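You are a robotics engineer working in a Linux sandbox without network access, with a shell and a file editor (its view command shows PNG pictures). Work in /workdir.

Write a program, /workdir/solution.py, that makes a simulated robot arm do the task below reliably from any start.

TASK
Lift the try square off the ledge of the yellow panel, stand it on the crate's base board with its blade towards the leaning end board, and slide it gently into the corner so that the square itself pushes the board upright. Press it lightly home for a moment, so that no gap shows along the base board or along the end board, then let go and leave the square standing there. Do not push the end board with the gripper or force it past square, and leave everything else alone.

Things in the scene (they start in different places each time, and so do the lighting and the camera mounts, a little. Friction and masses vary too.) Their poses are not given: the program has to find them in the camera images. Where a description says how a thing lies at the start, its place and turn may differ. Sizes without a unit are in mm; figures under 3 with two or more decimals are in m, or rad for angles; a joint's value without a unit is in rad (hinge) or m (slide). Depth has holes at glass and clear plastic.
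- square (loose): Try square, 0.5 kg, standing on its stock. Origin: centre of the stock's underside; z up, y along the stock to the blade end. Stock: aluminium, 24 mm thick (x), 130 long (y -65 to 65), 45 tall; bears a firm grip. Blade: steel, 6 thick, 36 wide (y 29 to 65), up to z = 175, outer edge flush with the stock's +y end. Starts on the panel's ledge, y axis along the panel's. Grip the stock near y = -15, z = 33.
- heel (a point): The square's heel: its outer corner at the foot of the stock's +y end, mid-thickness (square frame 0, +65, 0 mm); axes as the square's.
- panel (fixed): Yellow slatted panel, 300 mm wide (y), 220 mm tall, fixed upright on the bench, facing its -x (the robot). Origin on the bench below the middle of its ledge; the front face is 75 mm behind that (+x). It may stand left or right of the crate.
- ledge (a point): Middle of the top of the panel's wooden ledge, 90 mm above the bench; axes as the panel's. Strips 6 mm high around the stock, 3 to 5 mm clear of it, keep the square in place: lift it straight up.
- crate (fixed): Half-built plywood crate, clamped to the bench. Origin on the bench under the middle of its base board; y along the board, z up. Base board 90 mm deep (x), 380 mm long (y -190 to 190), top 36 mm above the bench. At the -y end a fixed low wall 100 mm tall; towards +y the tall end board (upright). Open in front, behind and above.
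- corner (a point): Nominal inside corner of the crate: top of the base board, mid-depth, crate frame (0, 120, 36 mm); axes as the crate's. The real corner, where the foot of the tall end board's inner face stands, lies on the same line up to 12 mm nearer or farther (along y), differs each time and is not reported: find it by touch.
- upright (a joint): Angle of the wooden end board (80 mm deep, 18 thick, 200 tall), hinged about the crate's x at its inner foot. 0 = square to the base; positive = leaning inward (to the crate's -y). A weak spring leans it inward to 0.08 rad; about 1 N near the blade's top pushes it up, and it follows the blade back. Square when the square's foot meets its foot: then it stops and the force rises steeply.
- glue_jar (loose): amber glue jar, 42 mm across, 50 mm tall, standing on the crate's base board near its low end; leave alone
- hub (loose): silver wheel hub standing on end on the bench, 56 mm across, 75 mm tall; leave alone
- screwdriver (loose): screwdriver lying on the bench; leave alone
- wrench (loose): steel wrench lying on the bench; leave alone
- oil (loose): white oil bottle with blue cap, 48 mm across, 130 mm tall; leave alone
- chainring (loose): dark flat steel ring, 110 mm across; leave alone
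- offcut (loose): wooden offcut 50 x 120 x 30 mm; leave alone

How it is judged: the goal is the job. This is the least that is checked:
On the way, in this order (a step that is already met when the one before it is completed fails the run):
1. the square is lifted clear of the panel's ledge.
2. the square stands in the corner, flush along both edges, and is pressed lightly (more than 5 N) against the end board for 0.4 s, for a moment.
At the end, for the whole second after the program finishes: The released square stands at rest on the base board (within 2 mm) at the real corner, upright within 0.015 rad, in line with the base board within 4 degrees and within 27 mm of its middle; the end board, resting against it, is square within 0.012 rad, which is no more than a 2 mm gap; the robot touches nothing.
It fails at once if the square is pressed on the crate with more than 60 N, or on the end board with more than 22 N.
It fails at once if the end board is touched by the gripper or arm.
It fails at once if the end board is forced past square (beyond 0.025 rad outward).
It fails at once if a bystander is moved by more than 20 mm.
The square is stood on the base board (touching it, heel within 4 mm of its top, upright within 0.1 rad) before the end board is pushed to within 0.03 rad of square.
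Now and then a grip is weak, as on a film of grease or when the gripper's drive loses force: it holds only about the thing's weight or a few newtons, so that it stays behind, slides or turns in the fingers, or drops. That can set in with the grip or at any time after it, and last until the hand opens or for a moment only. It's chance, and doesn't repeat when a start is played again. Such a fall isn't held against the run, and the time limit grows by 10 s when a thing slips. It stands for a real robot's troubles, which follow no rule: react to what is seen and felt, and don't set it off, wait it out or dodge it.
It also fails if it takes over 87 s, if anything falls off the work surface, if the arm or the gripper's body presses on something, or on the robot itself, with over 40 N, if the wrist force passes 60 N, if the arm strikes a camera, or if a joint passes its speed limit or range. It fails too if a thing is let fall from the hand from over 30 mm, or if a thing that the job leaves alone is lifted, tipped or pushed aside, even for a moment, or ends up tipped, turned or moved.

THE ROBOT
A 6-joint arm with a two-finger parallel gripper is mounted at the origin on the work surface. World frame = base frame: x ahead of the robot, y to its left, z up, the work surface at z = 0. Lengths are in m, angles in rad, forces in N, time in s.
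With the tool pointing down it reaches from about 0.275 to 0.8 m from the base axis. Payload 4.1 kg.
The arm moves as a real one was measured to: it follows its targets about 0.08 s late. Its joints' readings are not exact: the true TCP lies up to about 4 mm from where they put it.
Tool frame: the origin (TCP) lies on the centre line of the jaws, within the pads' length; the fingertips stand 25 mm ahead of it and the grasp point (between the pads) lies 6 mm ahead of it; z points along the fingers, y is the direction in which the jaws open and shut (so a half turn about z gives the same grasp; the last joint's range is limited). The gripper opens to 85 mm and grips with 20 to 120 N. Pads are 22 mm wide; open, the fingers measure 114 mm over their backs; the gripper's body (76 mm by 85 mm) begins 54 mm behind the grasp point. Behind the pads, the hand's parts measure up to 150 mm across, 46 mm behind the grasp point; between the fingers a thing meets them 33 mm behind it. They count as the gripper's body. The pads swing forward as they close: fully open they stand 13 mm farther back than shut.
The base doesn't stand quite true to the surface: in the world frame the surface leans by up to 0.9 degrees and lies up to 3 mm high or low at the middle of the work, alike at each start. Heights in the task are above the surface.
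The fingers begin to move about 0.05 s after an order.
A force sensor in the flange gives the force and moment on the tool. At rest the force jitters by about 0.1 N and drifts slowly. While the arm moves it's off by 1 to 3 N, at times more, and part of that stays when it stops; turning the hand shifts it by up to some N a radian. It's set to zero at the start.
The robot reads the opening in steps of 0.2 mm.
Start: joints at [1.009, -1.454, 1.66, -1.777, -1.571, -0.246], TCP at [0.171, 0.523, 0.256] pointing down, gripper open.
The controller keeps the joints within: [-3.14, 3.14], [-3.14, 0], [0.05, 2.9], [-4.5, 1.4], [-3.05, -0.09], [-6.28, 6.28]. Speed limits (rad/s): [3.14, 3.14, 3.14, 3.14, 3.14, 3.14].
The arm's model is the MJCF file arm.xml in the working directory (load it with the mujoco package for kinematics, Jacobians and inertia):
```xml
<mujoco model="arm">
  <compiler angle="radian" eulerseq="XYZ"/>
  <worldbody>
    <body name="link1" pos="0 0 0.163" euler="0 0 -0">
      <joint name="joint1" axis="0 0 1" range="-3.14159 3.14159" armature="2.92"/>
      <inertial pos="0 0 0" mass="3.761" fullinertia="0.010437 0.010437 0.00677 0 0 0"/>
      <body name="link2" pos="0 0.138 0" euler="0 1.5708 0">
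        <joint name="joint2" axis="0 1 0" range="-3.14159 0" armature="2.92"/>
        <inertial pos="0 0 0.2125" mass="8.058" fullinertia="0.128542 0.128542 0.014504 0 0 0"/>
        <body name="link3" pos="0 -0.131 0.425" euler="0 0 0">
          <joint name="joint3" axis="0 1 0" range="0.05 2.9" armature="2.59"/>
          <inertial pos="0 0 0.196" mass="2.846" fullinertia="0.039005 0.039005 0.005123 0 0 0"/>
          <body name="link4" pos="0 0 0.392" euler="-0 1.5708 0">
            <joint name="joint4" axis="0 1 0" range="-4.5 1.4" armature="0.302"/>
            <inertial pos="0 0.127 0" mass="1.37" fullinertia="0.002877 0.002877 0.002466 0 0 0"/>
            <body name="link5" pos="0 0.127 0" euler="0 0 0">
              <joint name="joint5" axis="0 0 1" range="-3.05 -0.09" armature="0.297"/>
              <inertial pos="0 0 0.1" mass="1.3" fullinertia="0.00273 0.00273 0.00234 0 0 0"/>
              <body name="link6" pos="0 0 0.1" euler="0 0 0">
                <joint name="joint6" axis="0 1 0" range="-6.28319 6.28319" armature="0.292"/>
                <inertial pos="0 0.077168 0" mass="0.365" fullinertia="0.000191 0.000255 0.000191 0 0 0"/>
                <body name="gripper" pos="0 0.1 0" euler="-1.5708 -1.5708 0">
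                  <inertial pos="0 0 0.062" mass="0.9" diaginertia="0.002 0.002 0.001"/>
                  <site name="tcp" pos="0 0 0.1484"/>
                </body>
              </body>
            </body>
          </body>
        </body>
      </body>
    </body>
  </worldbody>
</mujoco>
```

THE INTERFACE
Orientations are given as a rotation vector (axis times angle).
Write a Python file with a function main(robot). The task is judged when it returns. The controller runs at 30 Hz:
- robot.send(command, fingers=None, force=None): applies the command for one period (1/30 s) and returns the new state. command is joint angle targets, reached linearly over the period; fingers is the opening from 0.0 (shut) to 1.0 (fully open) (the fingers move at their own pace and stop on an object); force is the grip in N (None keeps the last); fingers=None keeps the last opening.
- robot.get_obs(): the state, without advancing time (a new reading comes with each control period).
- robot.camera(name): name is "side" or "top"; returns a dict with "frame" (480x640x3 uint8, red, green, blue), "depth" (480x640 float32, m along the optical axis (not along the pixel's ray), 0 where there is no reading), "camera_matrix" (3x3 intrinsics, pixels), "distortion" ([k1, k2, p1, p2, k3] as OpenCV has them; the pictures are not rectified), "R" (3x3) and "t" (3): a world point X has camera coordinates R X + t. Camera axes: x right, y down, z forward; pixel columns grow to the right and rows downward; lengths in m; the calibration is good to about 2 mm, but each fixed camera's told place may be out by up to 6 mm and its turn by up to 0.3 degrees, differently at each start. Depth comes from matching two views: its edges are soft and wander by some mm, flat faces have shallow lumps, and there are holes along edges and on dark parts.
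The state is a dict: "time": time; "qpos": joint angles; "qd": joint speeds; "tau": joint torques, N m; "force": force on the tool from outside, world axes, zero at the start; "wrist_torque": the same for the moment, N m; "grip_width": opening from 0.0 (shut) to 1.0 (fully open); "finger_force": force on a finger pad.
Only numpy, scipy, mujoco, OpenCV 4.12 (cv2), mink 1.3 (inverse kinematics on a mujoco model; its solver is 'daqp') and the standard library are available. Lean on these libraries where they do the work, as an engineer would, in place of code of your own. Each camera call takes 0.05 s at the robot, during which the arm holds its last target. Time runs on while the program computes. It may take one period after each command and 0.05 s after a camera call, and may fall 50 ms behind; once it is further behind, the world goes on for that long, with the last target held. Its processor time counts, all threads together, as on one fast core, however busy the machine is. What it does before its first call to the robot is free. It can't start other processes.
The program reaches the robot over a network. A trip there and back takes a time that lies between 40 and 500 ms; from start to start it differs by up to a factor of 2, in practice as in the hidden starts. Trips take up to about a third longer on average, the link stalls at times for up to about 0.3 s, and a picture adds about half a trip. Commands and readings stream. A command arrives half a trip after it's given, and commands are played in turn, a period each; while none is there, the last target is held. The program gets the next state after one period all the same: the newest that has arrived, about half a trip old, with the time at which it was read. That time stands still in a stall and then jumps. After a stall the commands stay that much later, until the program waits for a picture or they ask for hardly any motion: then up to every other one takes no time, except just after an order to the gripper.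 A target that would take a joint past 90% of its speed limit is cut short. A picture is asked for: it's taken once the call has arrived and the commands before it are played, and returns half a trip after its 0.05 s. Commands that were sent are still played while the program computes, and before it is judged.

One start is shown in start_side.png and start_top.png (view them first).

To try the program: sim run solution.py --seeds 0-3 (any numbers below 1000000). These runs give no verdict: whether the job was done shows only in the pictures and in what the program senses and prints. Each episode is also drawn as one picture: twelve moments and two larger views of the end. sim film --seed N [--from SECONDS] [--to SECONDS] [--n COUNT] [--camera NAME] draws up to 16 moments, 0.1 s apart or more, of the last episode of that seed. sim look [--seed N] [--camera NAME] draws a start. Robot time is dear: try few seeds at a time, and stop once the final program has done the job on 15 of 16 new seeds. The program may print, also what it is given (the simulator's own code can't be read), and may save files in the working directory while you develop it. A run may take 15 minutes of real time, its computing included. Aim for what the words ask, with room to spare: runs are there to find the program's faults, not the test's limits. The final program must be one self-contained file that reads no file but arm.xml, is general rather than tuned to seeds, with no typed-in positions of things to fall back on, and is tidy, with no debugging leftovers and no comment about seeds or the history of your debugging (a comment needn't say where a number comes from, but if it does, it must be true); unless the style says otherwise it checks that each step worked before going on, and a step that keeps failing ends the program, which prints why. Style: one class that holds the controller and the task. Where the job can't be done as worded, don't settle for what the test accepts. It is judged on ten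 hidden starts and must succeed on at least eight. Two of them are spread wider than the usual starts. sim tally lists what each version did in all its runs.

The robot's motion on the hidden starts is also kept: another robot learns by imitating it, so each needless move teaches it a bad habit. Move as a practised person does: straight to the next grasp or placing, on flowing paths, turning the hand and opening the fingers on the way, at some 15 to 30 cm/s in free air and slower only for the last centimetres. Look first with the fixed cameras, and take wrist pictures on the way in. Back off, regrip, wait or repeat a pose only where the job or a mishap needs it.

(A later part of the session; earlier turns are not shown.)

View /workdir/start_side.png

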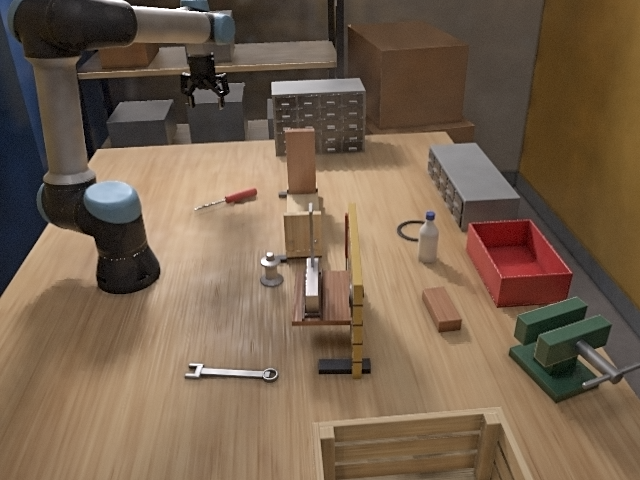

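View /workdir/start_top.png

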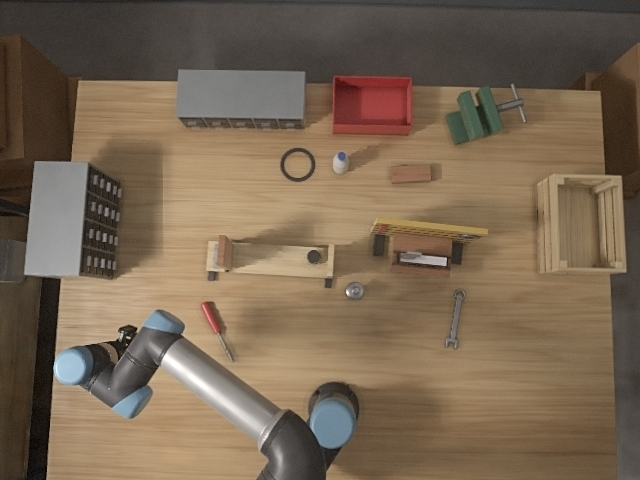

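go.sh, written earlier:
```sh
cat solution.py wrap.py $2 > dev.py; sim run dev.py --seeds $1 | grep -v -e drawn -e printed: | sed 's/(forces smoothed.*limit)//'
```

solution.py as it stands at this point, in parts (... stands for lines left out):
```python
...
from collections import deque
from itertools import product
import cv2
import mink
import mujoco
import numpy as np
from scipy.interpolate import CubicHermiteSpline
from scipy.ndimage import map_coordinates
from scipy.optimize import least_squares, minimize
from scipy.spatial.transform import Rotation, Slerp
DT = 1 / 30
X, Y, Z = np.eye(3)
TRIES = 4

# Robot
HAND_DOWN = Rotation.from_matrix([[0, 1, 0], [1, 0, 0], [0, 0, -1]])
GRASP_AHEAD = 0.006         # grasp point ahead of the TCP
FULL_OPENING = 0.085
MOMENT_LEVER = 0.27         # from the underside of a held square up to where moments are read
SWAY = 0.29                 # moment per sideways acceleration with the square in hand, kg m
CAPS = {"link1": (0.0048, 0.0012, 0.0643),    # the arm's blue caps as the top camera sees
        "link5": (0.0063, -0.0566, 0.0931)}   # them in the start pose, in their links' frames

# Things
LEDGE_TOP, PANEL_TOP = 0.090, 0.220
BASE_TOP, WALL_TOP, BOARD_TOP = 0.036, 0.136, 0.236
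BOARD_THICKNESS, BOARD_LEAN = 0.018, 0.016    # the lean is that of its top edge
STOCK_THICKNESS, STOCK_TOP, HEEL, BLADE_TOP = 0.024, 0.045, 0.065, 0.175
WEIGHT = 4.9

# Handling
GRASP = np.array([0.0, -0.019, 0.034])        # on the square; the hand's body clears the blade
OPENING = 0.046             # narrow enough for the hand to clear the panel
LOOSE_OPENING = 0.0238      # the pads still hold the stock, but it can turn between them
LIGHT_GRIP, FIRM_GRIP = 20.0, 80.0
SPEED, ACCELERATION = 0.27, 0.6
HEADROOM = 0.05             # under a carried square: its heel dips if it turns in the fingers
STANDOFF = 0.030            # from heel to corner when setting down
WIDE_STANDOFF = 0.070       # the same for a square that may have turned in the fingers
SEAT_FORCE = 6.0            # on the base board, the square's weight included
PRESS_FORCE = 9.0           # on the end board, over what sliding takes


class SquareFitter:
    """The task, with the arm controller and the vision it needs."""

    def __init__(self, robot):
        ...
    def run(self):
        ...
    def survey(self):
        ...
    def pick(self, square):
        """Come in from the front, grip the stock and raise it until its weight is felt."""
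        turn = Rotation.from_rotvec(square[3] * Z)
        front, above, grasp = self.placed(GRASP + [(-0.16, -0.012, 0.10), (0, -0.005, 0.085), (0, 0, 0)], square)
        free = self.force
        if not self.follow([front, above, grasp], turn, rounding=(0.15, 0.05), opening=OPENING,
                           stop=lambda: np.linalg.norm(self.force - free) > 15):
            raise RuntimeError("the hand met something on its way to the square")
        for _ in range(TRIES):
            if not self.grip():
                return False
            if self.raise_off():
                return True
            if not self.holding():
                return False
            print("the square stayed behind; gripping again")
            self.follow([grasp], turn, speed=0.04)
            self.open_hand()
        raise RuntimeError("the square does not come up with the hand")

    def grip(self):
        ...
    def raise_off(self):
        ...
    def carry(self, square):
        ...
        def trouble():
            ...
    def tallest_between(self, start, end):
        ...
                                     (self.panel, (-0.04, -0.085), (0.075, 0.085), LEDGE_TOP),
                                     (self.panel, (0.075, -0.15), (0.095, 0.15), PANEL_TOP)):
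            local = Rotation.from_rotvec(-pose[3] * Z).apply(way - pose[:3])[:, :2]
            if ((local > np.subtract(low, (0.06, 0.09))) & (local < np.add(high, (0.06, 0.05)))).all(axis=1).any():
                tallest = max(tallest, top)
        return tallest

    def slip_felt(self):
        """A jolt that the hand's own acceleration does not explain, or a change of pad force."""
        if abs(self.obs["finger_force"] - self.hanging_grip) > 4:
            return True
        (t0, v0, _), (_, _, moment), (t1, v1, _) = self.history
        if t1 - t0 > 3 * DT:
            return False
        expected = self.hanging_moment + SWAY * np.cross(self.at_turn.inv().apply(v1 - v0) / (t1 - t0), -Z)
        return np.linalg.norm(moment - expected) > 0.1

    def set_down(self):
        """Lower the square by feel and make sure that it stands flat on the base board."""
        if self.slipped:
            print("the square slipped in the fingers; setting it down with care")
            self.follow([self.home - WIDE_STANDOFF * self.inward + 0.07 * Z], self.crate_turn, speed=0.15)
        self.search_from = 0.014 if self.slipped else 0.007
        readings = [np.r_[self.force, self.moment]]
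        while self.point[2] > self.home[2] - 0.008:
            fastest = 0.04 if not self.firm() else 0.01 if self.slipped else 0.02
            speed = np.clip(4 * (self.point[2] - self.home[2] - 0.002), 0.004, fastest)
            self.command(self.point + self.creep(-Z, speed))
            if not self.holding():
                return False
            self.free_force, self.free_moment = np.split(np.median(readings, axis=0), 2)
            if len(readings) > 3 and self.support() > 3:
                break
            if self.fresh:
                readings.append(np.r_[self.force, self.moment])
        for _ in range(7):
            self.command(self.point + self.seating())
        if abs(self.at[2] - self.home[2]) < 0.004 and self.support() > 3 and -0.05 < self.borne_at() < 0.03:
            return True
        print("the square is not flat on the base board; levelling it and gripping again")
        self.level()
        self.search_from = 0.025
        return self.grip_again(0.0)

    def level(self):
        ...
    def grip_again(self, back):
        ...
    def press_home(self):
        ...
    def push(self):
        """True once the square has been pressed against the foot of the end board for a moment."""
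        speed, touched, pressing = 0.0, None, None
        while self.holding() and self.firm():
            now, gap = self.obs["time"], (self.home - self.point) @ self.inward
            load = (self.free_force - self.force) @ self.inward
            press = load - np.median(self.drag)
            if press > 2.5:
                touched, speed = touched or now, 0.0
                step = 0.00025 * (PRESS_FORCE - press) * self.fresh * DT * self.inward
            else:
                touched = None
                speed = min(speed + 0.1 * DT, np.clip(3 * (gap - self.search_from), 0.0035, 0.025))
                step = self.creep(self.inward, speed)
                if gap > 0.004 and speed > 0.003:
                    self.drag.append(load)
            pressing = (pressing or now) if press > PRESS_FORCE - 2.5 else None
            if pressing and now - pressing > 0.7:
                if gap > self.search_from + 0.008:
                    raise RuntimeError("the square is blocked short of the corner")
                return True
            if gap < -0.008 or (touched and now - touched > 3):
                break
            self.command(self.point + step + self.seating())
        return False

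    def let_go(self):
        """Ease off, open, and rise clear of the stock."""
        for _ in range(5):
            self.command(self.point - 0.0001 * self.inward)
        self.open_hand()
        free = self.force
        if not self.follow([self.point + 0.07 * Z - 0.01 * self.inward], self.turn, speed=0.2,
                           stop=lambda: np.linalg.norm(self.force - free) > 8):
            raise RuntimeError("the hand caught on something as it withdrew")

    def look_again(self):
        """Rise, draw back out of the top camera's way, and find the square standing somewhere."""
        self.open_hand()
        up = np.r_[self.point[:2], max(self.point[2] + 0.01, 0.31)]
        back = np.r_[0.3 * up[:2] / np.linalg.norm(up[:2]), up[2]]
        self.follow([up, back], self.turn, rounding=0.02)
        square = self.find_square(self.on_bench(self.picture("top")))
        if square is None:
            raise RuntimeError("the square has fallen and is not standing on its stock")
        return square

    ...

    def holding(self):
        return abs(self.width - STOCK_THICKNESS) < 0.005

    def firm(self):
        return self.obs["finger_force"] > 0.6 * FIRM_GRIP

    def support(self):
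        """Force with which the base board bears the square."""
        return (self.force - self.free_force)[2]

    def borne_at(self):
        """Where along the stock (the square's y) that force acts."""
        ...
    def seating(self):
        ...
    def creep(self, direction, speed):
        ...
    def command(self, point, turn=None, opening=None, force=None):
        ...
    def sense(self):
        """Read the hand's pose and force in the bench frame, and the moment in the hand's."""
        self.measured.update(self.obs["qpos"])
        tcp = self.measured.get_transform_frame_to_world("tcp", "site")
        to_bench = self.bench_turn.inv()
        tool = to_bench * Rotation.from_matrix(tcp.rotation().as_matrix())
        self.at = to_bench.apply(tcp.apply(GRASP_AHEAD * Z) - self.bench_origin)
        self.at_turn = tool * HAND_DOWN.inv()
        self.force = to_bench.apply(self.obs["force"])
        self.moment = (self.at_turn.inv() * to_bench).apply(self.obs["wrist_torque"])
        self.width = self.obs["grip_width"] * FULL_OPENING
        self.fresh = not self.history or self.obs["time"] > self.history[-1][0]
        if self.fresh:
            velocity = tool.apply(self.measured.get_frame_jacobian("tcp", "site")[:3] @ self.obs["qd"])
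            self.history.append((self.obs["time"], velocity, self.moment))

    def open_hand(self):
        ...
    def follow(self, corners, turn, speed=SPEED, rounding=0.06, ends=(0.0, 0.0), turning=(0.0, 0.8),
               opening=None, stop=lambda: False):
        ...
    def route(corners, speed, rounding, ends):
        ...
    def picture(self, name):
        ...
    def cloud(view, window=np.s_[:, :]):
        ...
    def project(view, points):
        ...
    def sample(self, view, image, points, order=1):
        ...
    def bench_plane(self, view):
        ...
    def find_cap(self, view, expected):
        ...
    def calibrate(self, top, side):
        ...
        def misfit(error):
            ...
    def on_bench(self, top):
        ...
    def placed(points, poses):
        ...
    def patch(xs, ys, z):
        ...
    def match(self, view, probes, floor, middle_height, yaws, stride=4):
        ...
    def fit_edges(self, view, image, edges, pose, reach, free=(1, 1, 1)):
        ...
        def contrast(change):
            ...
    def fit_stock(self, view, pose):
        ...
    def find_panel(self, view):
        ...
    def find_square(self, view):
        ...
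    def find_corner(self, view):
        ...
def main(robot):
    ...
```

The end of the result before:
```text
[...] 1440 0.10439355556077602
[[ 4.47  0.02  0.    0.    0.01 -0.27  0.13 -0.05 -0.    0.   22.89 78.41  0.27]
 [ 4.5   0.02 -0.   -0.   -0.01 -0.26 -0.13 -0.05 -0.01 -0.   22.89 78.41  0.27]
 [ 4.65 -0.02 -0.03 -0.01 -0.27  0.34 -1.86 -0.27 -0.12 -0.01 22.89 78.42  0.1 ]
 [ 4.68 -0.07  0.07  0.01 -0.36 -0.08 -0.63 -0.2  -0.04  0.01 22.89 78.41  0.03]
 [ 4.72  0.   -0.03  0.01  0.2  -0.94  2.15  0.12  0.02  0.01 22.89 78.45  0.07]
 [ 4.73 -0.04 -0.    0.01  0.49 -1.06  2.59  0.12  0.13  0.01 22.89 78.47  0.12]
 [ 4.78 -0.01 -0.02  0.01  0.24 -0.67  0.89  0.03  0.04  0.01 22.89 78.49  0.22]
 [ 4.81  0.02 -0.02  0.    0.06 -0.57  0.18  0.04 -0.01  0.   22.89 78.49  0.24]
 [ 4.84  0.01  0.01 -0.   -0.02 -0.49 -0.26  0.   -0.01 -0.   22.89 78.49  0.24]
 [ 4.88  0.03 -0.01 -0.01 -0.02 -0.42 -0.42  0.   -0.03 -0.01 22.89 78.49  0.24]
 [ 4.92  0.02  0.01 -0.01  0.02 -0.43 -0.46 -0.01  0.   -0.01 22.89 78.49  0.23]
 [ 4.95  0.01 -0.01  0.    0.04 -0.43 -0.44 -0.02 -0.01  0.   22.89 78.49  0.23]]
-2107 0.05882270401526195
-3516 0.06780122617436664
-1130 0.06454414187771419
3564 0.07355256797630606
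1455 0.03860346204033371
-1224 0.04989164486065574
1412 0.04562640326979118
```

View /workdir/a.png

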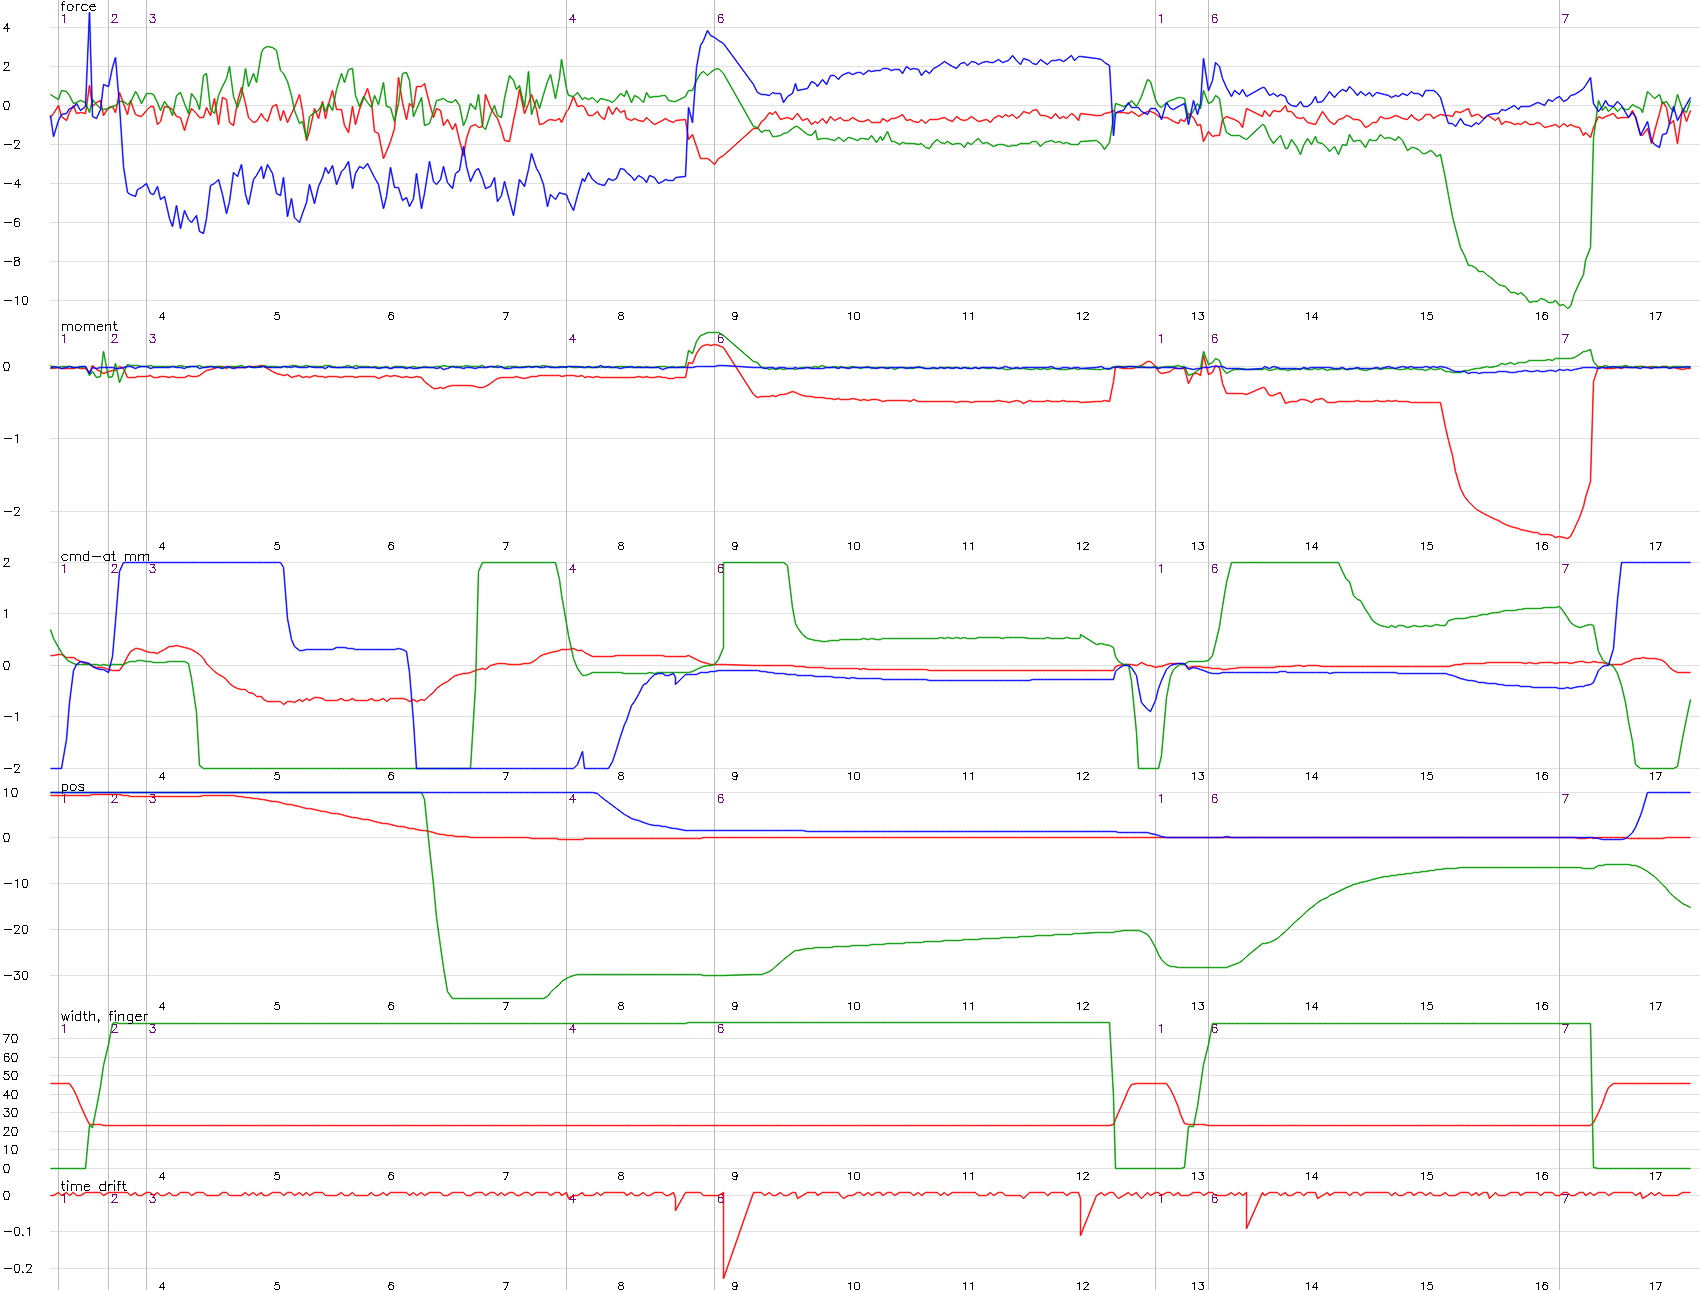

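```bash
cd /workdir; cat > an5.py <<'E'
import pickle,glob,sys,numpy as np,mujoco
from scipy.spatial.transform import Rotation
np.set_printoptions(precision=2,suppress=True,linewidth=200)
m=mujoco.MjModel.from_xml_path('arm.xml');d=mujoco.MjData(m)
for f in sorted(glob.glob('logs/*.pkl')):
    L=pickle.load(open(f,'rb'))['log']
    if len(L)==0: continue
    L=L[np.r_[True,np.diff(L[:,0])>1e-6]]
    if '/a' in f: L=L[L[:,1]>=4];L=L[L[:,0]>L[0,0]+.55]
    else:
        i=np.nonzero(L[:,1]==3)[0]
        if not len(i): continue
        L=L[i[0]-1:i[-1]+2]
    v=[]
    for r in L:
        d.qpos[:]=r[19:25];mujoco.mj_forward(m,d);J=np.zeros((3,6));mujoco.mj_jacSite(m,d,J,None,0);v.append(J@r[25:31])
    v=np.array(v);t=L[:,0];R=Rotation.from_rotvec(L[1:-1,16:19]).inv();ad=np.diff(v,axis=0)/np.diff(t)[:,None]
    a=R.apply((ad[1:]+ad[:-1])/2);j=np.linalg.norm(np.diff(ad,axis=0),axis=1);M=R.apply(L[1:-1,11:14]);ok=(t[2:]-t[:-2])<=.1001
    M0=M[0]-(.29*np.cross(a[0],[0,0,-1]) if '/a' in f else 0)
    r=M-M0-.29*np.cross(a,[0,0,-1]);n=np.linalg.norm(r,axis=1);e=(n-.5*j)*ok;print(f,'raw %.2f  net %.2f  ff %.1f  medj %.2f'%(n.max(),e.max(),np.ptp(L[:,15]),np.median(j)))
    if e.max()>.08 and '169' not in f: k=np.argmax(e>.08);print(np.c_[t[1:-1],r,j,a,M,L[1:-1,15]][max(k-3,0):k+7])
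E
python an5.py; python pl.py logs/r-2517.pkl a.png 5 18
```

View /workdir/a.png

```text
logs/a-132.pkl raw 0.03  net 0.02  ff 0.0  medj 0.09
logs/a-151.pkl raw 0.03  net 0.01  ff 0.0  medj 0.07
logs/a-169.pkl raw 2.55  net 2.15  ff 4.6  medj 0.08
logs/a-228.pkl raw 0.04  net 0.02  ff 0.0  medj 0.09
logs/a-266.pkl raw 0.05  net 0.02  ff 0.0  medj 0.07
logs/a-360.pkl raw 0.05  net 0.02  ff 0.1  medj 0.08
logs/a152.pkl raw 0.04  net 0.01  ff 0.1  medj 0.08
logs/a174.pkl raw 0.05  net 0.02  ff 0.0  medj 0.09
logs/a276.pkl raw 0.11  net 0.05  ff 0.1  medj 0.08
logs/a360.pkl raw 0.06  net 0.03  ff 0.0  medj 0.08
logs/a370.pkl raw 0.77  net 0.46  ff 19.7  medj 0.08
[[  5.09  -0.     0.02  -0.03   0.06   0.01   0.01  -0.02  -0.18  -0.02  -0.    97.56]
 [  5.12   0.     0.02  -0.02   0.1    0.01  -0.     0.01  -0.18  -0.02   0.01  97.56]
 [  5.16  -0.02   0.06  -0.03   0.31  -0.13  -0.02  -0.04  -0.19  -0.02  -0.    97.56]
 [  5.19   0.08   0.72   0.25   0.62   0.02   0.02  -0.    -0.1    0.69   0.27  98.04]
 [  5.22   0.08  -0.08  -0.03   0.4    0.13   0.03   0.04  -0.1   -0.09  -0.01  93.74]
 [  5.26   0.18   0.02  -0.03   0.21   0.01   0.01   0.05  -0.    -0.02  -0.01  85.93]
 [  5.29   0.39   0.08  -0.01   0.37  -0.01   0.    -0.04   0.21   0.03   0.01 105.67]
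 [  5.32  -0.15   0.06  -0.02   0.23  -0.05  -0.    -0.09  -0.33   0.     0.01 105.35]
 [  5.36  -0.03   0.04  -0.02   0.04   0.    -0.02   0.01  -0.2   -0.01   0.   105.42]
 [  5.39  -0.03   0.02  -0.02   0.05   0.01  -0.01  -0.    -0.2   -0.02   0.   105.4 ]]
logs/a372.pkl raw 0.08  net 0.05  ff 0.1  medj 0.09
logs/r-1130.pkl raw 0.06  net 0.04  ff 0.1  medj 0.09
logs/r-1224.pkl raw 0.05  net 0.02  ff 0.0  medj 0.08
logs/r-1335.pkl raw 0.04  net 0.01  ff 0.0  medj 0.10
logs/r-1351.pkl raw 0.32  net 0.27  ff 0.0  medj 0.10
[[ 6.69  0.06 -0.01 -0.02  0.06  0.   -0.01 -0.01 -0.41  0.06  0.   78.2 ]
 [ 6.72  0.07 -0.   -0.02  0.03  0.01  0.    0.02 -0.41  0.06 -0.01 78.2 ]
 [ 6.76  0.09 -0.01 -0.02  0.05  0.01  0.    0.01 -0.38  0.06  0.   78.2 ]
 [ 6.79  0.1   0.   -0.01  0.03 -0.   -0.01 -0.   -0.38  0.07  0.01 78.2 ]
 [ 6.83  0.11 -0.02 -0.03  0.07 -0.01  0.   -0.02 -0.36  0.04 -0.01 78.2 ]
 [ 6.87  0.14  0.   -0.01  0.12  0.    0.    0.01 -0.34  0.06  0.01 78.2 ]
 [ 6.9   0.12 -0.03 -0.02  0.05  0.02 -0.    0.05 -0.35  0.04 -0.   78.2 ]
 [ 6.92  0.15 -0.02 -0.01  0.1  -0.    0.01 -0.01 -0.33  0.04  0.01 78.21]
 [ 6.96  0.14 -0.03 -0.01  0.1   0.01 -0.01 -0.01 -0.33  0.04  0.01 78.2 ]
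 [ 7.    0.17 -0.02 -0.02  0.16 -0.01  0.01 -0.03 -0.31  0.04 -0.   78.21]]
logs/r-1839.pkl raw 0.34  net 0.03  ff 0.1  medj 0.09
logs/r-2107.pkl raw 0.05  net 0.02  ff 0.0  medj 0.07
logs/r-2517.pkl raw 0.88  net 0.64  ff 5.7  medj 0.12
[[ 7.71  0.01 -0.   -0.02  0.02  0.    0.01 -0.02 -0.17 -0.01 -0.01 77.99]
 [ 7.75  0.03 -0.   -0.01  0.13  0.02 -0.01 -0.07 -0.14 -0.01 -0.01 77.99]
 [ 7.78  0.03  0.03 -0.    0.28 -0.08 -0.   -0.24 -0.14 -0.01 -0.   77.98]
 [ 7.82  0.06  0.84  0.26  0.49  0.06 -0.03 -0.27 -0.11  0.85  0.26 78.69]
 [ 7.84  0.06 -0.31 -0.12  0.34  0.16 -0.13 -0.3  -0.08 -0.28 -0.11 75.96]
 [ 7.88  0.16 -0.02 -0.01  0.26 -0.02 -0.23 -0.5   0.05 -0.04 -0.01 81.68]
 [ 7.92  0.11  0.03 -0.    0.07 -0.06 -0.33 -0.59  0.03 -0.    0.   81.44]
 [ 7.94  0.02  0.01 -0.    0.2  -0.02 -0.42 -0.51 -0.03 -0.01 -0.   81.42]
 [ 7.97  0.    0.   -0.01  0.04  0.02 -0.46 -0.45 -0.04 -0.01 -0.01 81.41]
 [ 8.01  0.03 -0.01 -0.01  0.08  0.03 -0.45 -0.44 -0.02 -0.02 -0.01 81.41]]
logs/r-3516.pkl raw 0.05  net 0.05  ff 0.0  medj 0.09
logs/r1412.pkl raw 0.05  net 0.02  ff 0.0  medj 0.08
logs/r1440.pkl raw 0.10  net 0.03  ff 0.1  medj 0.08
logs/r1455.pkl raw 0.04  net 0.03  ff 0.1  medj 0.09
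logs/r1514.pkl raw 0.11  net 0.08  ff 0.2  medj 0.08
[[ 7.03  0.08  0.01  0.02  0.02  0.01  0.02 -0.03 -0.2   0.    0.02 78.28]
 [ 7.07  0.09  0.01 -0.    0.07 -0.01 -0.    0.01 -0.18  0.   -0.01 78.28]
 [ 7.1   0.08  0.01  0.01  0.05 -0.01 -0.01  0.02 -0.19  0.01  0.01 78.28]
 [ 7.12  0.09 -0.01  0.    0.02  0.01  0.01  0.   -0.19 -0.01 -0.   78.28]
 [ 7.17  0.08  0.01  0.01  0.14  0.    0.01  0.08 -0.19  0.01  0.   78.28]
 [ 7.2   0.08 -0.01  0.01  0.23 -0.02 -0.02  0.25 -0.18 -0.02  0.01 78.27]
 [ 7.23  0.08  0.    0.01  0.13 -0.01 -0.07  0.42 -0.18 -0.    0.01 78.25]
 [ 7.27  0.07  0.    0.01  0.14  0.01 -0.12  0.54 -0.17  0.    0.01 78.23]
 [ 7.3   0.06  0.01 -0.01  0.04 -0.01 -0.14  0.58 -0.17  0.   -0.01 78.22]
 [ 7.32  0.06  0.02 -0.    0.44 -0.02 -0.15  0.79 -0.16  0.01 -0.01 78.22]]
logs/r1827.pkl raw 0.04  net 0.03  ff 0.0  medj 0.09
logs/r3548.pkl raw 1.38  net 1.35  ff 0.3  medj 0.09
[[ 4.55  0.09  0.02  0.01  0.21 -0.   -0.08 -0.13 -1.4  -0.   -0.01 78.  ]
 [ 4.58  0.1   0.01  0.01  0.09  0.01 -0.05 -0.06 -1.4  -0.01 -0.01 78.  ]
 [ 4.62  0.12  0.02 -0.    0.15 -0.    0.   -0.03 -1.39  0.   -0.02 78.  ]
 [ 4.64  0.15  0.02  0.    0.03  0.01  0.03  0.02 -1.37 -0.   -0.02 78.  ]
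 [ 4.68  0.16  0.03  0.01  0.04  0.    0.    0.01 -1.35  0.01 -0.02 78.  ]
 [ 4.71  0.17  0.03  0.02  0.05  0.01 -0.01 -0.   -1.34  0.01 -0.01 78.  ]
 [ 4.74  0.21  0.03  0.    0.06  0.   -0.   -0.01 -1.3   0.01 -0.02 78.  ]
 [ 4.78  0.23  0.03 -0.    0.06  0.    0.    0.01 -1.29  0.01 -0.03 77.99]
 [ 4.82  0.27  0.02  0.02  0.09 -0.01 -0.   -0.   -1.24 -0.01 -0.   77.99]
 [ 4.85  0.3   0.03 -0.    0.08 -0.01  0.02 -0.01 -1.21  0.01 -0.02 77.99]]
logs/r3564.pkl raw 0.06  net 0.02  ff 0.2  medj 0.08
```

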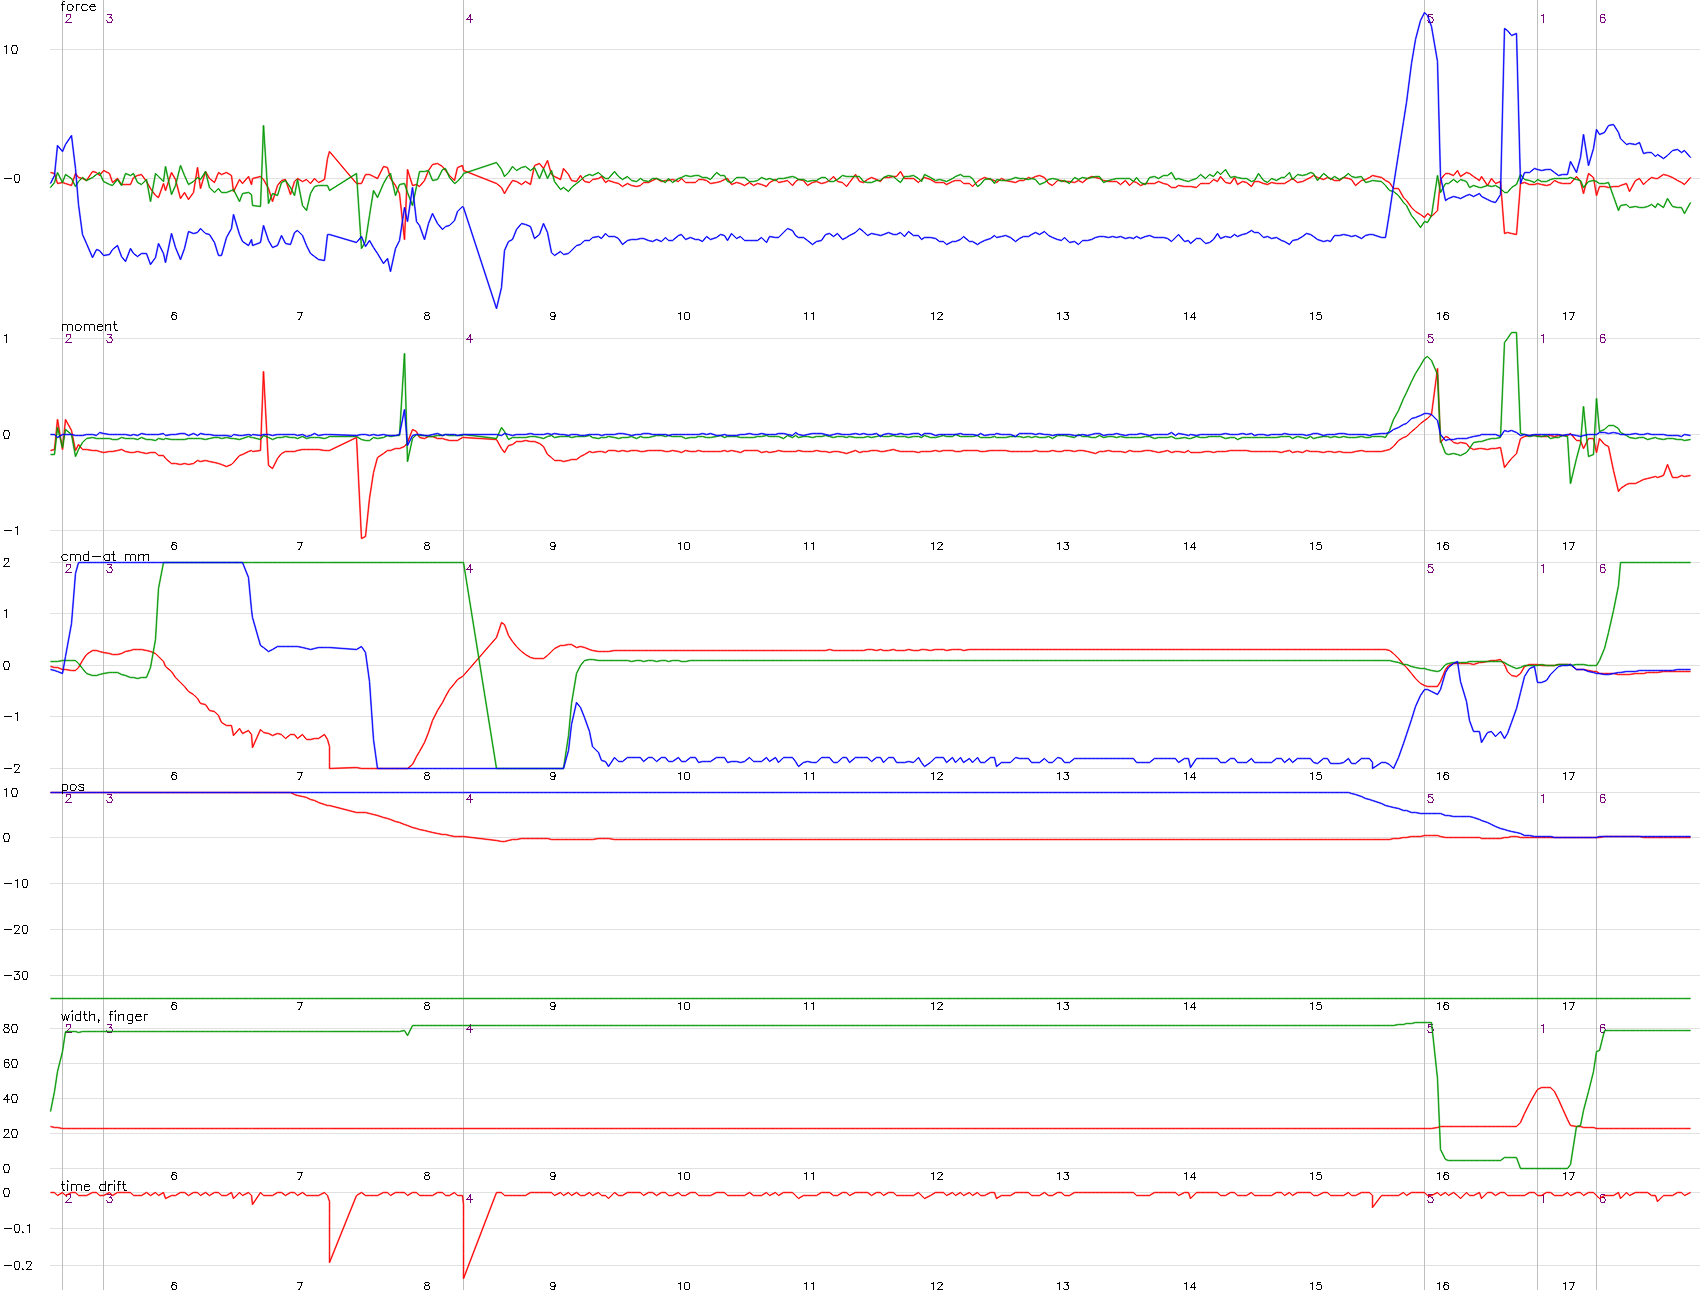

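```bash
cd /workdir; python - <<'E'
import mujoco,numpy as np
m=mujoco.MjModel.from_xml_path('arm.xml');d=mujoco.MjData(m)
d.qpos[:]=[1.0089,-1.4535,1.66,-1.7773,-1.5708,-0.2461];mujoco.mj_kinematics(m,d)
c=[tuple(float(x) for x in ((np.array(X)-d.body(b).xpos)@d.body(b).xmat.reshape(3,3)).round(4)) for b,X in(('link1',[.0007,.0047,.2273]),('link5',[.1716,.5136,.5613]))]
s=open('solution.py').read()
def R(a,b):
    global s
    assert s.count(a)==1,a
    s=s.replace(a,b)
R("(0.0048, 0.0012, 0.0643)",str(c[0]));R("(0.0063, -0.0566, 0.0931)",str(c[1]))
R("-0.019, 0.034","-0.020, 0.034")
R("HEADROOM =","TRAVEL_HEIGHT = 0.315       # of the empty hand: its fingertips clear the blade on the ledge\nHEADROOM =")
a=s.index('        """Come in from the front');b=s.index('            raise RuntimeError("the hand met')
s=s[:a]+'''        """Come down on the stock from above, grip it and raise it until its weight is felt."""
        turn = Rotation.from_rotvec(square[3] * Z)
        grasp = self.placed(GRASP, square)[0]
        above = np.r_[self.placed(GRASP - 0.008 * Y, square)[0, :2], TRAVEL_HEIGHT]
        if not self.follow([above, grasp], turn, rounding=0.085, turning=(0.0, 0.6), opening=OPENING, stop=self.bump()):
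'''+s[b:]
R('''        free = self.force
        if not self.follow([self.point + 0.07 * Z - 0.01 * self.inward], self.turn, speed=0.2,
                           stop=lambda: np.linalg.norm(self.force - free) > 8):''','''        if not self.follow([self.point + 0.07 * Z - 0.01 * self.inward], self.turn, speed=0.2, stop=self.bump()):''')
R("max(self.point[2] + 0.01, 0.31)","max(self.point[2] + 0.01, TRAVEL_HEIGHT)")
a=s.index('    def slip_felt');b=s.index('    def set_down')
slip='''    def bump(self):
        """A test of whether the hand has run into something since now."""
        free = self.force
        return lambda: np.linalg.norm(self.force - free) > 15

    def slip_felt(self):
        """A change of pad force, or a jolt that the hand's own motion does not explain."""
        if abs(self.obs["finger_force"] - self.hanging_grip) > 2:
            return True
        (t0, v0, _), (t1, v1, moment), (t2, v2, _) = self.history
        if t2 - t0 > 3 * DT:
            return False
        before, after = (v1 - v0) / (t1 - t0), (v2 - v1) / (t2 - t1)
        expected = self.hanging_moment + SWAY * np.cross(Z, self.at_turn.inv().apply(before + after) / 2)
        return np.linalg.norm(moment - expected) > 0.1 + 0.5 * np.linalg.norm(after - before)

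'''
s=s[:a]+s[b:]
R("    def support(self):",slip+"    def support(self):")
R('''        for _ in range(7):
            self.command(self.point + self.seating())
''','''        settled = self.obs["time"] + 0.2
        while self.obs["time"] < settled:
            self.command(self.point + self.seating())
''')
R("0.014 if self.slipped else 0.007","0.014 if self.slipped else 0.008")
R("press = load - np.median(self.drag)","press = load - np.clip(np.median(self.drag), 1.5, 4.5)")
R("if gap > 0.004 and speed > 0.003:","if self.fresh and self.velocity @ self.inward > 0.002:")
R("if gap < -0.008 or","if gap < -OVERRUN or")
R("SEAT_FORCE =","OVERRUN = 0.006             # past the seen corner; much more and the hand's body meets the blade\nSEAT_FORCE =")
R('''            velocity = tool.apply(''','''            self.velocity = tool.apply(''');R('"time"], velocity, self','"time"], self.velocity, self')
open('solution.py','w').write(s)
E
cat > sweep.py <<'E'
from solution import *
rng=np.random.default_rng(0)
q0=np.array([1.0089,-1.4535,1.66,-1.7773,-1.5708,-0.2461])
class Fake:
    def __init__(s): s.q=q0;s.t=0;s.mx=0;s.Q=[]
    def get_obs(s): return dict(time=s.t,qpos=s.q,qd=np.zeros(6),force=np.zeros(3),wrist_torque=np.zeros(3),grip_width=24/85,finger_force=80)
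    def send(s,q,*a): s.mx=max(s.mx,abs(q-s.q).max()*30);s.q=q.copy();s.Q.append(s.q);s.t+=1/30;return s.get_obs()
def box(lo,hi,n=5): return np.array(list(product(*[np.linspace(a,b,n) for a,b in zip(lo,hi)])))
def dist(P,pose,lo,hi):
    l=Rotation.from_rotvec(-pose[3]*Z).apply(P-pose[:3]);return np.linalg.norm(np.maximum(np.maximum(np.array(lo)-l,l-hi),0),axis=1).min()
def hand(w): return np.vstack([box((w/2,-.011,-.019),(w/2+.015,.011,.03)),box((-w/2-.015,-.011,-.019),(-w/2,.011,.03)),box((-.068,-.02,.04),(.068,.02,.07),7),box((-.043,-.038,.054),(.043,.038,.25),7)])
sq=np.vstack([box((-.012,-.065,0),(.012,.065,.045)),box((-.003,.029,0),(.003,.065,.175))])-GRASP
worst={}
for it in range(120):
    side=rng.choice([-1,1]);x=rng.uniform(.41,.63);yp=side*rng.uniform(.1,.44)
    pan=np.array([x+rng.uniform(-.04,.04),yp,.09,rng.uniform(-.27,.27)]);cr=np.array([x+rng.uniform(-.04,.04),yp-side*rng.uniform(.4,.58),0,rng.uniform(-.27,.27)])
    r=Fake();s=SquareFitter(r);s.bench_turn=Rotation.identity();s.bench_origin=0*Z;s.sense();s.point,s.turn=s.at,s.at_turn
    s.panel=pan;s.corner=np.r_[s.placed((0,.12,.036),cr)[0],cr[3]];s.crate_turn=Rotation.from_rotvec(cr[3]*Z);s.inward=s.crate_turn.apply(Y);s.home=s.placed(GRASP-HEEL*Y,s.corner)[0]
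    tr=[];c=s.command
    def cmd(*a,**k): c(*a,**k);tr.append((s.point,s.turn))
    s.command=cmd;s.grip=lambda:True;s.raise_off=lambda:True;s.pick(pan);n=len(tr);s.command(s.point+.013*Z);r.mx=min(r.mx,9);s.hanging_grip=80;s.slip_felt=lambda:False;s.carry(pan)
    A=np.vstack([p+t.apply(hand(.046)) for p,t in tr[:n]]);B=np.vstack([p+t.apply(hand(.024)) for p,t in tr[n:]]);S=np.vstack([p+t.apply(sq) for p,t in tr[n:]])
    ob=dict(panel=(pan,(.075,-.15,-.09),(.095,.15,.13)),board=(cr,(-.04,.104,0),(.04,.138,.236)),wall=(cr,(-.045,-.205,0),(.045,-.18,.136)),jar=(cr,(-.04,-.16,0),(.04,-.11,.086)))
    res={'A blade':dist(A,pan,(-.003,.029,0),(.003,.065,.175)),'A stock':dist(A,pan,(-.012,-.065,0),(.012,.065,.045)),'radius':min(np.hypot(*p[:2]) for p,_ in tr),'-speed':-r.mx,'elbow':min(q[2] for q in r.Q),'-ik':-np.linalg.norm(s.at-s.point)}
    for k,o in ob.items():
        for nm,P in (('A',A),('B',B),('S',S)): res[nm+' '+k]=dist(P,*o)
    for k,v in res.items():
        if v<worst.get(k,(9,))[0]: worst[k]=(round(float(v),4),pan.round(2),cr.round(2))
for k,v in worst.items(): print(k,*v)
E
python sweep.py
```

```text
A blade 0.011 [ 0.5   0.28  0.09 -0.17] [ 0.47 -0.23  0.    0.15]
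A stock 0.011 [ 0.5   0.28  0.09 -0.17] [ 0.47 -0.23  0.    0.15]
radius 0.2814 [ 0.39 -0.42  0.09 -0.12] [ 0.4   0.15  0.   -0.08]
-speed -1.2889 [0.41 0.36 0.09 0.23] [ 0.38 -0.19  0.   -0.23]
elbow 0.8585 [0.65 0.11 0.09 0.26] [ 0.66 -0.32  0.    0.26]
-ik -0.0 [ 0.5   0.28  0.09 -0.17] [ 0.47 -0.23  0.    0.15]
A panel 0.007 [ 0.5   0.28  0.09 -0.17] [ 0.47 -0.23  0.    0.15]
B panel 0.0069 [ 0.44 -0.2   0.09  0.03] [ 0.46  0.3   0.   -0.11]
S panel 0.0445 [ 0.51 -0.14  0.09 -0.1 ] [0.57 0.34 0.   0.21]
A board 0.0341 [ 0.45 -0.36  0.09  0.05] [0.4  0.07 0.   0.09]
B board 0.061 [ 0.51 -0.4   0.09  0.18] [ 0.52  0.01  0.   -0.03]
S board 0.014 [ 0.5   0.28  0.09 -0.17] [ 0.47 -0.23  0.    0.15]
A wall 0.1218 [ 0.49 -0.11  0.09  0.17] [ 0.42  0.44  0.   -0.13]
B wall 0.065 [ 0.48 -0.4   0.09  0.03] [0.47 0.08 0.   0.16]
S wall 0.05 [ 0.48 -0.4   0.09  0.03] [0.47 0.08 0.   0.16]
A jar 0.1724 [ 0.49 -0.11  0.09  0.17] [ 0.42  0.44  0.   -0.13]
B jar 0.0918 [0.43 0.11 0.09 0.17] [ 0.5  -0.4   0.    0.12]
S jar 0.0567 [ 0.48 -0.4   0.09  0.03] [0.47 0.08 0.   0.16]
```

```bash
cd /workdir; cat > f_weak.py <<'E'
class Proxy:
    def __init__(p,r): p.r=r;p.weak=None;p.used=False;p.n=0;p.s=None;p.last=1.
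    def get_obs(p): return p.r.get_obs()
    def camera(p,n): return p.r.camera(n)
    def send(p,q,f=None,force=None):
        s=p.s;mode=MODES[int(s.panel[1]*100)];ph,after,op,fake=mode
        if f is not None: p.last=f
        if s.ph==ph and not p.used:
            p.n+=1
            if p.n>after: p.used=True;p.weak=0;print('inject',mode,s.obs['time'])
        if p.weak is not None:
            p.weak+=1
            if p.last>.4 or (op>.03 and p.weak>5): p.weak=None;f=p.last
            else: f=op/.085
        o=dict(p.r.send(q,f,force))
        if p.weak is not None and fake: o['finger_force']=getattr(s,'hanging_grip',78.)
        return o
_i=L.__init__
def init(s,r): p=Proxy(r);p.s=s;_i(s,p)
L.__init__=init
E
cp f_weak.py f1.py; cat >> f1.py <<'E'
MODES={-13:(2,0,.0242,True),35:(3,45,.0240,False),15:(6,20,.0241,True),37:(3,2,.032,False),-15:(3,50,.0241,True)}
E
sh go.sh 0,1,3,4,5 f1.py
```

```text
seed 0: ran (18.34 s)
  peaks : {'wrist_N': 11.68, 'joint_speed': 0.33}
      grip 4.2-4.7 True F [-0.7 -0.3  4.2]
    inject (2, 0, 0.0242, True) 4.6667
      raise_off 4.7-5.2 False h 15.2 M [0.   0.11 0.  ]
    the square stayed behind; gripping again
      grip 6.0-6.6 True F [-0.4 -0.1  2.2]
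      raise_off 6.6-7.0 True h 7.3 M [-0.17 -0.01 -0.  ]
      carry 7.0-9.8 True 
      set_down 9.8-11.6 True dz -0.4 N 9.4 peak 9.7 cop 0
      push 11.6-15.8 True dy -2.4 drag 2.6 load 10.9 peak 11.1 N 6.6 cop 82
      let_go 15.8-16.9 None 
    DONE
    log -1351
seed 1: ran (18.57 s, 0.11 s of it while the program computed)
  peaks : {'wrist_N': 5.52, 'joint_speed': 0.28}
      grip 2.7-3.1 True F [ 0.3 -0.4  3.2]
      raise_off 3.1-3.5 True h 7.5 M [-0.13  0.02 -0.01]
    inject (3, 45, 0.024, False) 5.0083
      carry 3.5-6.8 True 
    the square slipped in the fingers; setting it down with care
    the square is not flat on the base board; levelling it and gripping again
      level 12.3-12.6 None 
      grip 13.1-14.2 False F [-0.  -0.2 -0.3]
      set_down 6.8-14.2 False dz -0.0 N 4.6 peak 6.3 cop -9
    lost the square; looking for it
    STOPPED the square has fallen and is not standing on its stock
    log 3548
seed 3: ran (22.35 s, 0.05 s of it while the program computed)
  peaks : {'wrist_N': 10.56, 'joint_speed': 0.26}
    the grip is weak; gripping again
      grip 3.4-5.2 True F [ 1.3 -0.1  1.2]
      raise_off 5.2-5.5 True h 7.3 M [-0.17  0.03 -0.02]
      carry 5.5-9.1 True 
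      set_down 9.1-10.8 True dz -0.0 N 8.1 peak 8.1 cop -8
    inject (6, 20, 0.0241, True) 11.475
      push 10.8-16.7 False dy 5.3 drag 2.0 load 2.8 peak 3.3 N 5.7 cop 96
    the press did not build up; gripping again
      grip 17.2-17.6 True F [-0.3  0.2  1.2]
      push 17.6-19.9 True dy 1.8 drag 2.3 load 10.9 peak 10.9 N 5.3 cop 96
      let_go 19.9-21.0 None 
    DONE
    log 1514
seed 4: ran (25.08 s, 0.06 s of it while the program computed)
  peaks : {'wrist_N': 6.38, 'joint_speed': 0.3}
      grip 4.2-5.0 True F [0.1 0.4 3.2]
      raise_off 5.0-5.6 True h 7.7 M [-0.15  0.01 -0.  ]
    inject (3, 50, 0.0241, True) 7.2833
      carry 5.6-8.1 True 
    the square slipped in the fingers; setting it down with care
    the square is not flat on the base board; levelling it and gripping again
      level 18.6-18.9 None 
      grip 19.4-20.6 False F [ 0.  -0.3 -0.2]
      set_down 8.1-20.6 False dz -0.0 N 4.7 peak 6.3 cop 3
    lost the square; looking for it
    STOPPED the square has fallen and is not standing on its stock
    log -1521
seed 5: ran (33.97 s, 0.12 s of it while the program computed)
  peaks : {'wrist_N': 11.39, 'joint_speed': 0.24}
      grip 3.1-3.6 True F [ 0.1 -0.3  0.8]
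      raise_off 3.6-4.2 True h 12.9 M [-0.11 -0.03 -0.  ]
    inject (3, 2, 0.032, False) 4.2167
      carry 4.2-4.5 False 
    lost the square; looking for it
      look_again 4.5-7.4 [ 0.53598339  0.36919863  0.09       -0.11778242] 
      grip 10.1-10.7 True F [3.4 0.8 0.7]
      raise_off 10.7-11.2 True h 6.7 M [-0.18  0.01  0.07]
      carry 11.2-14.4 True 
    the square slipped in the fingers; setting it down with care
      set_down 14.4-22.9 True dz 0.2 N 14.8 peak 14.8 cop -13
      push 22.9-31.5 True dy 0.8 drag 2.6 load 11.4 peak 11.4 N 5.9 cop 75
      let_go 31.5-32.6 None 
    DONE
    log 3714
5 run
```

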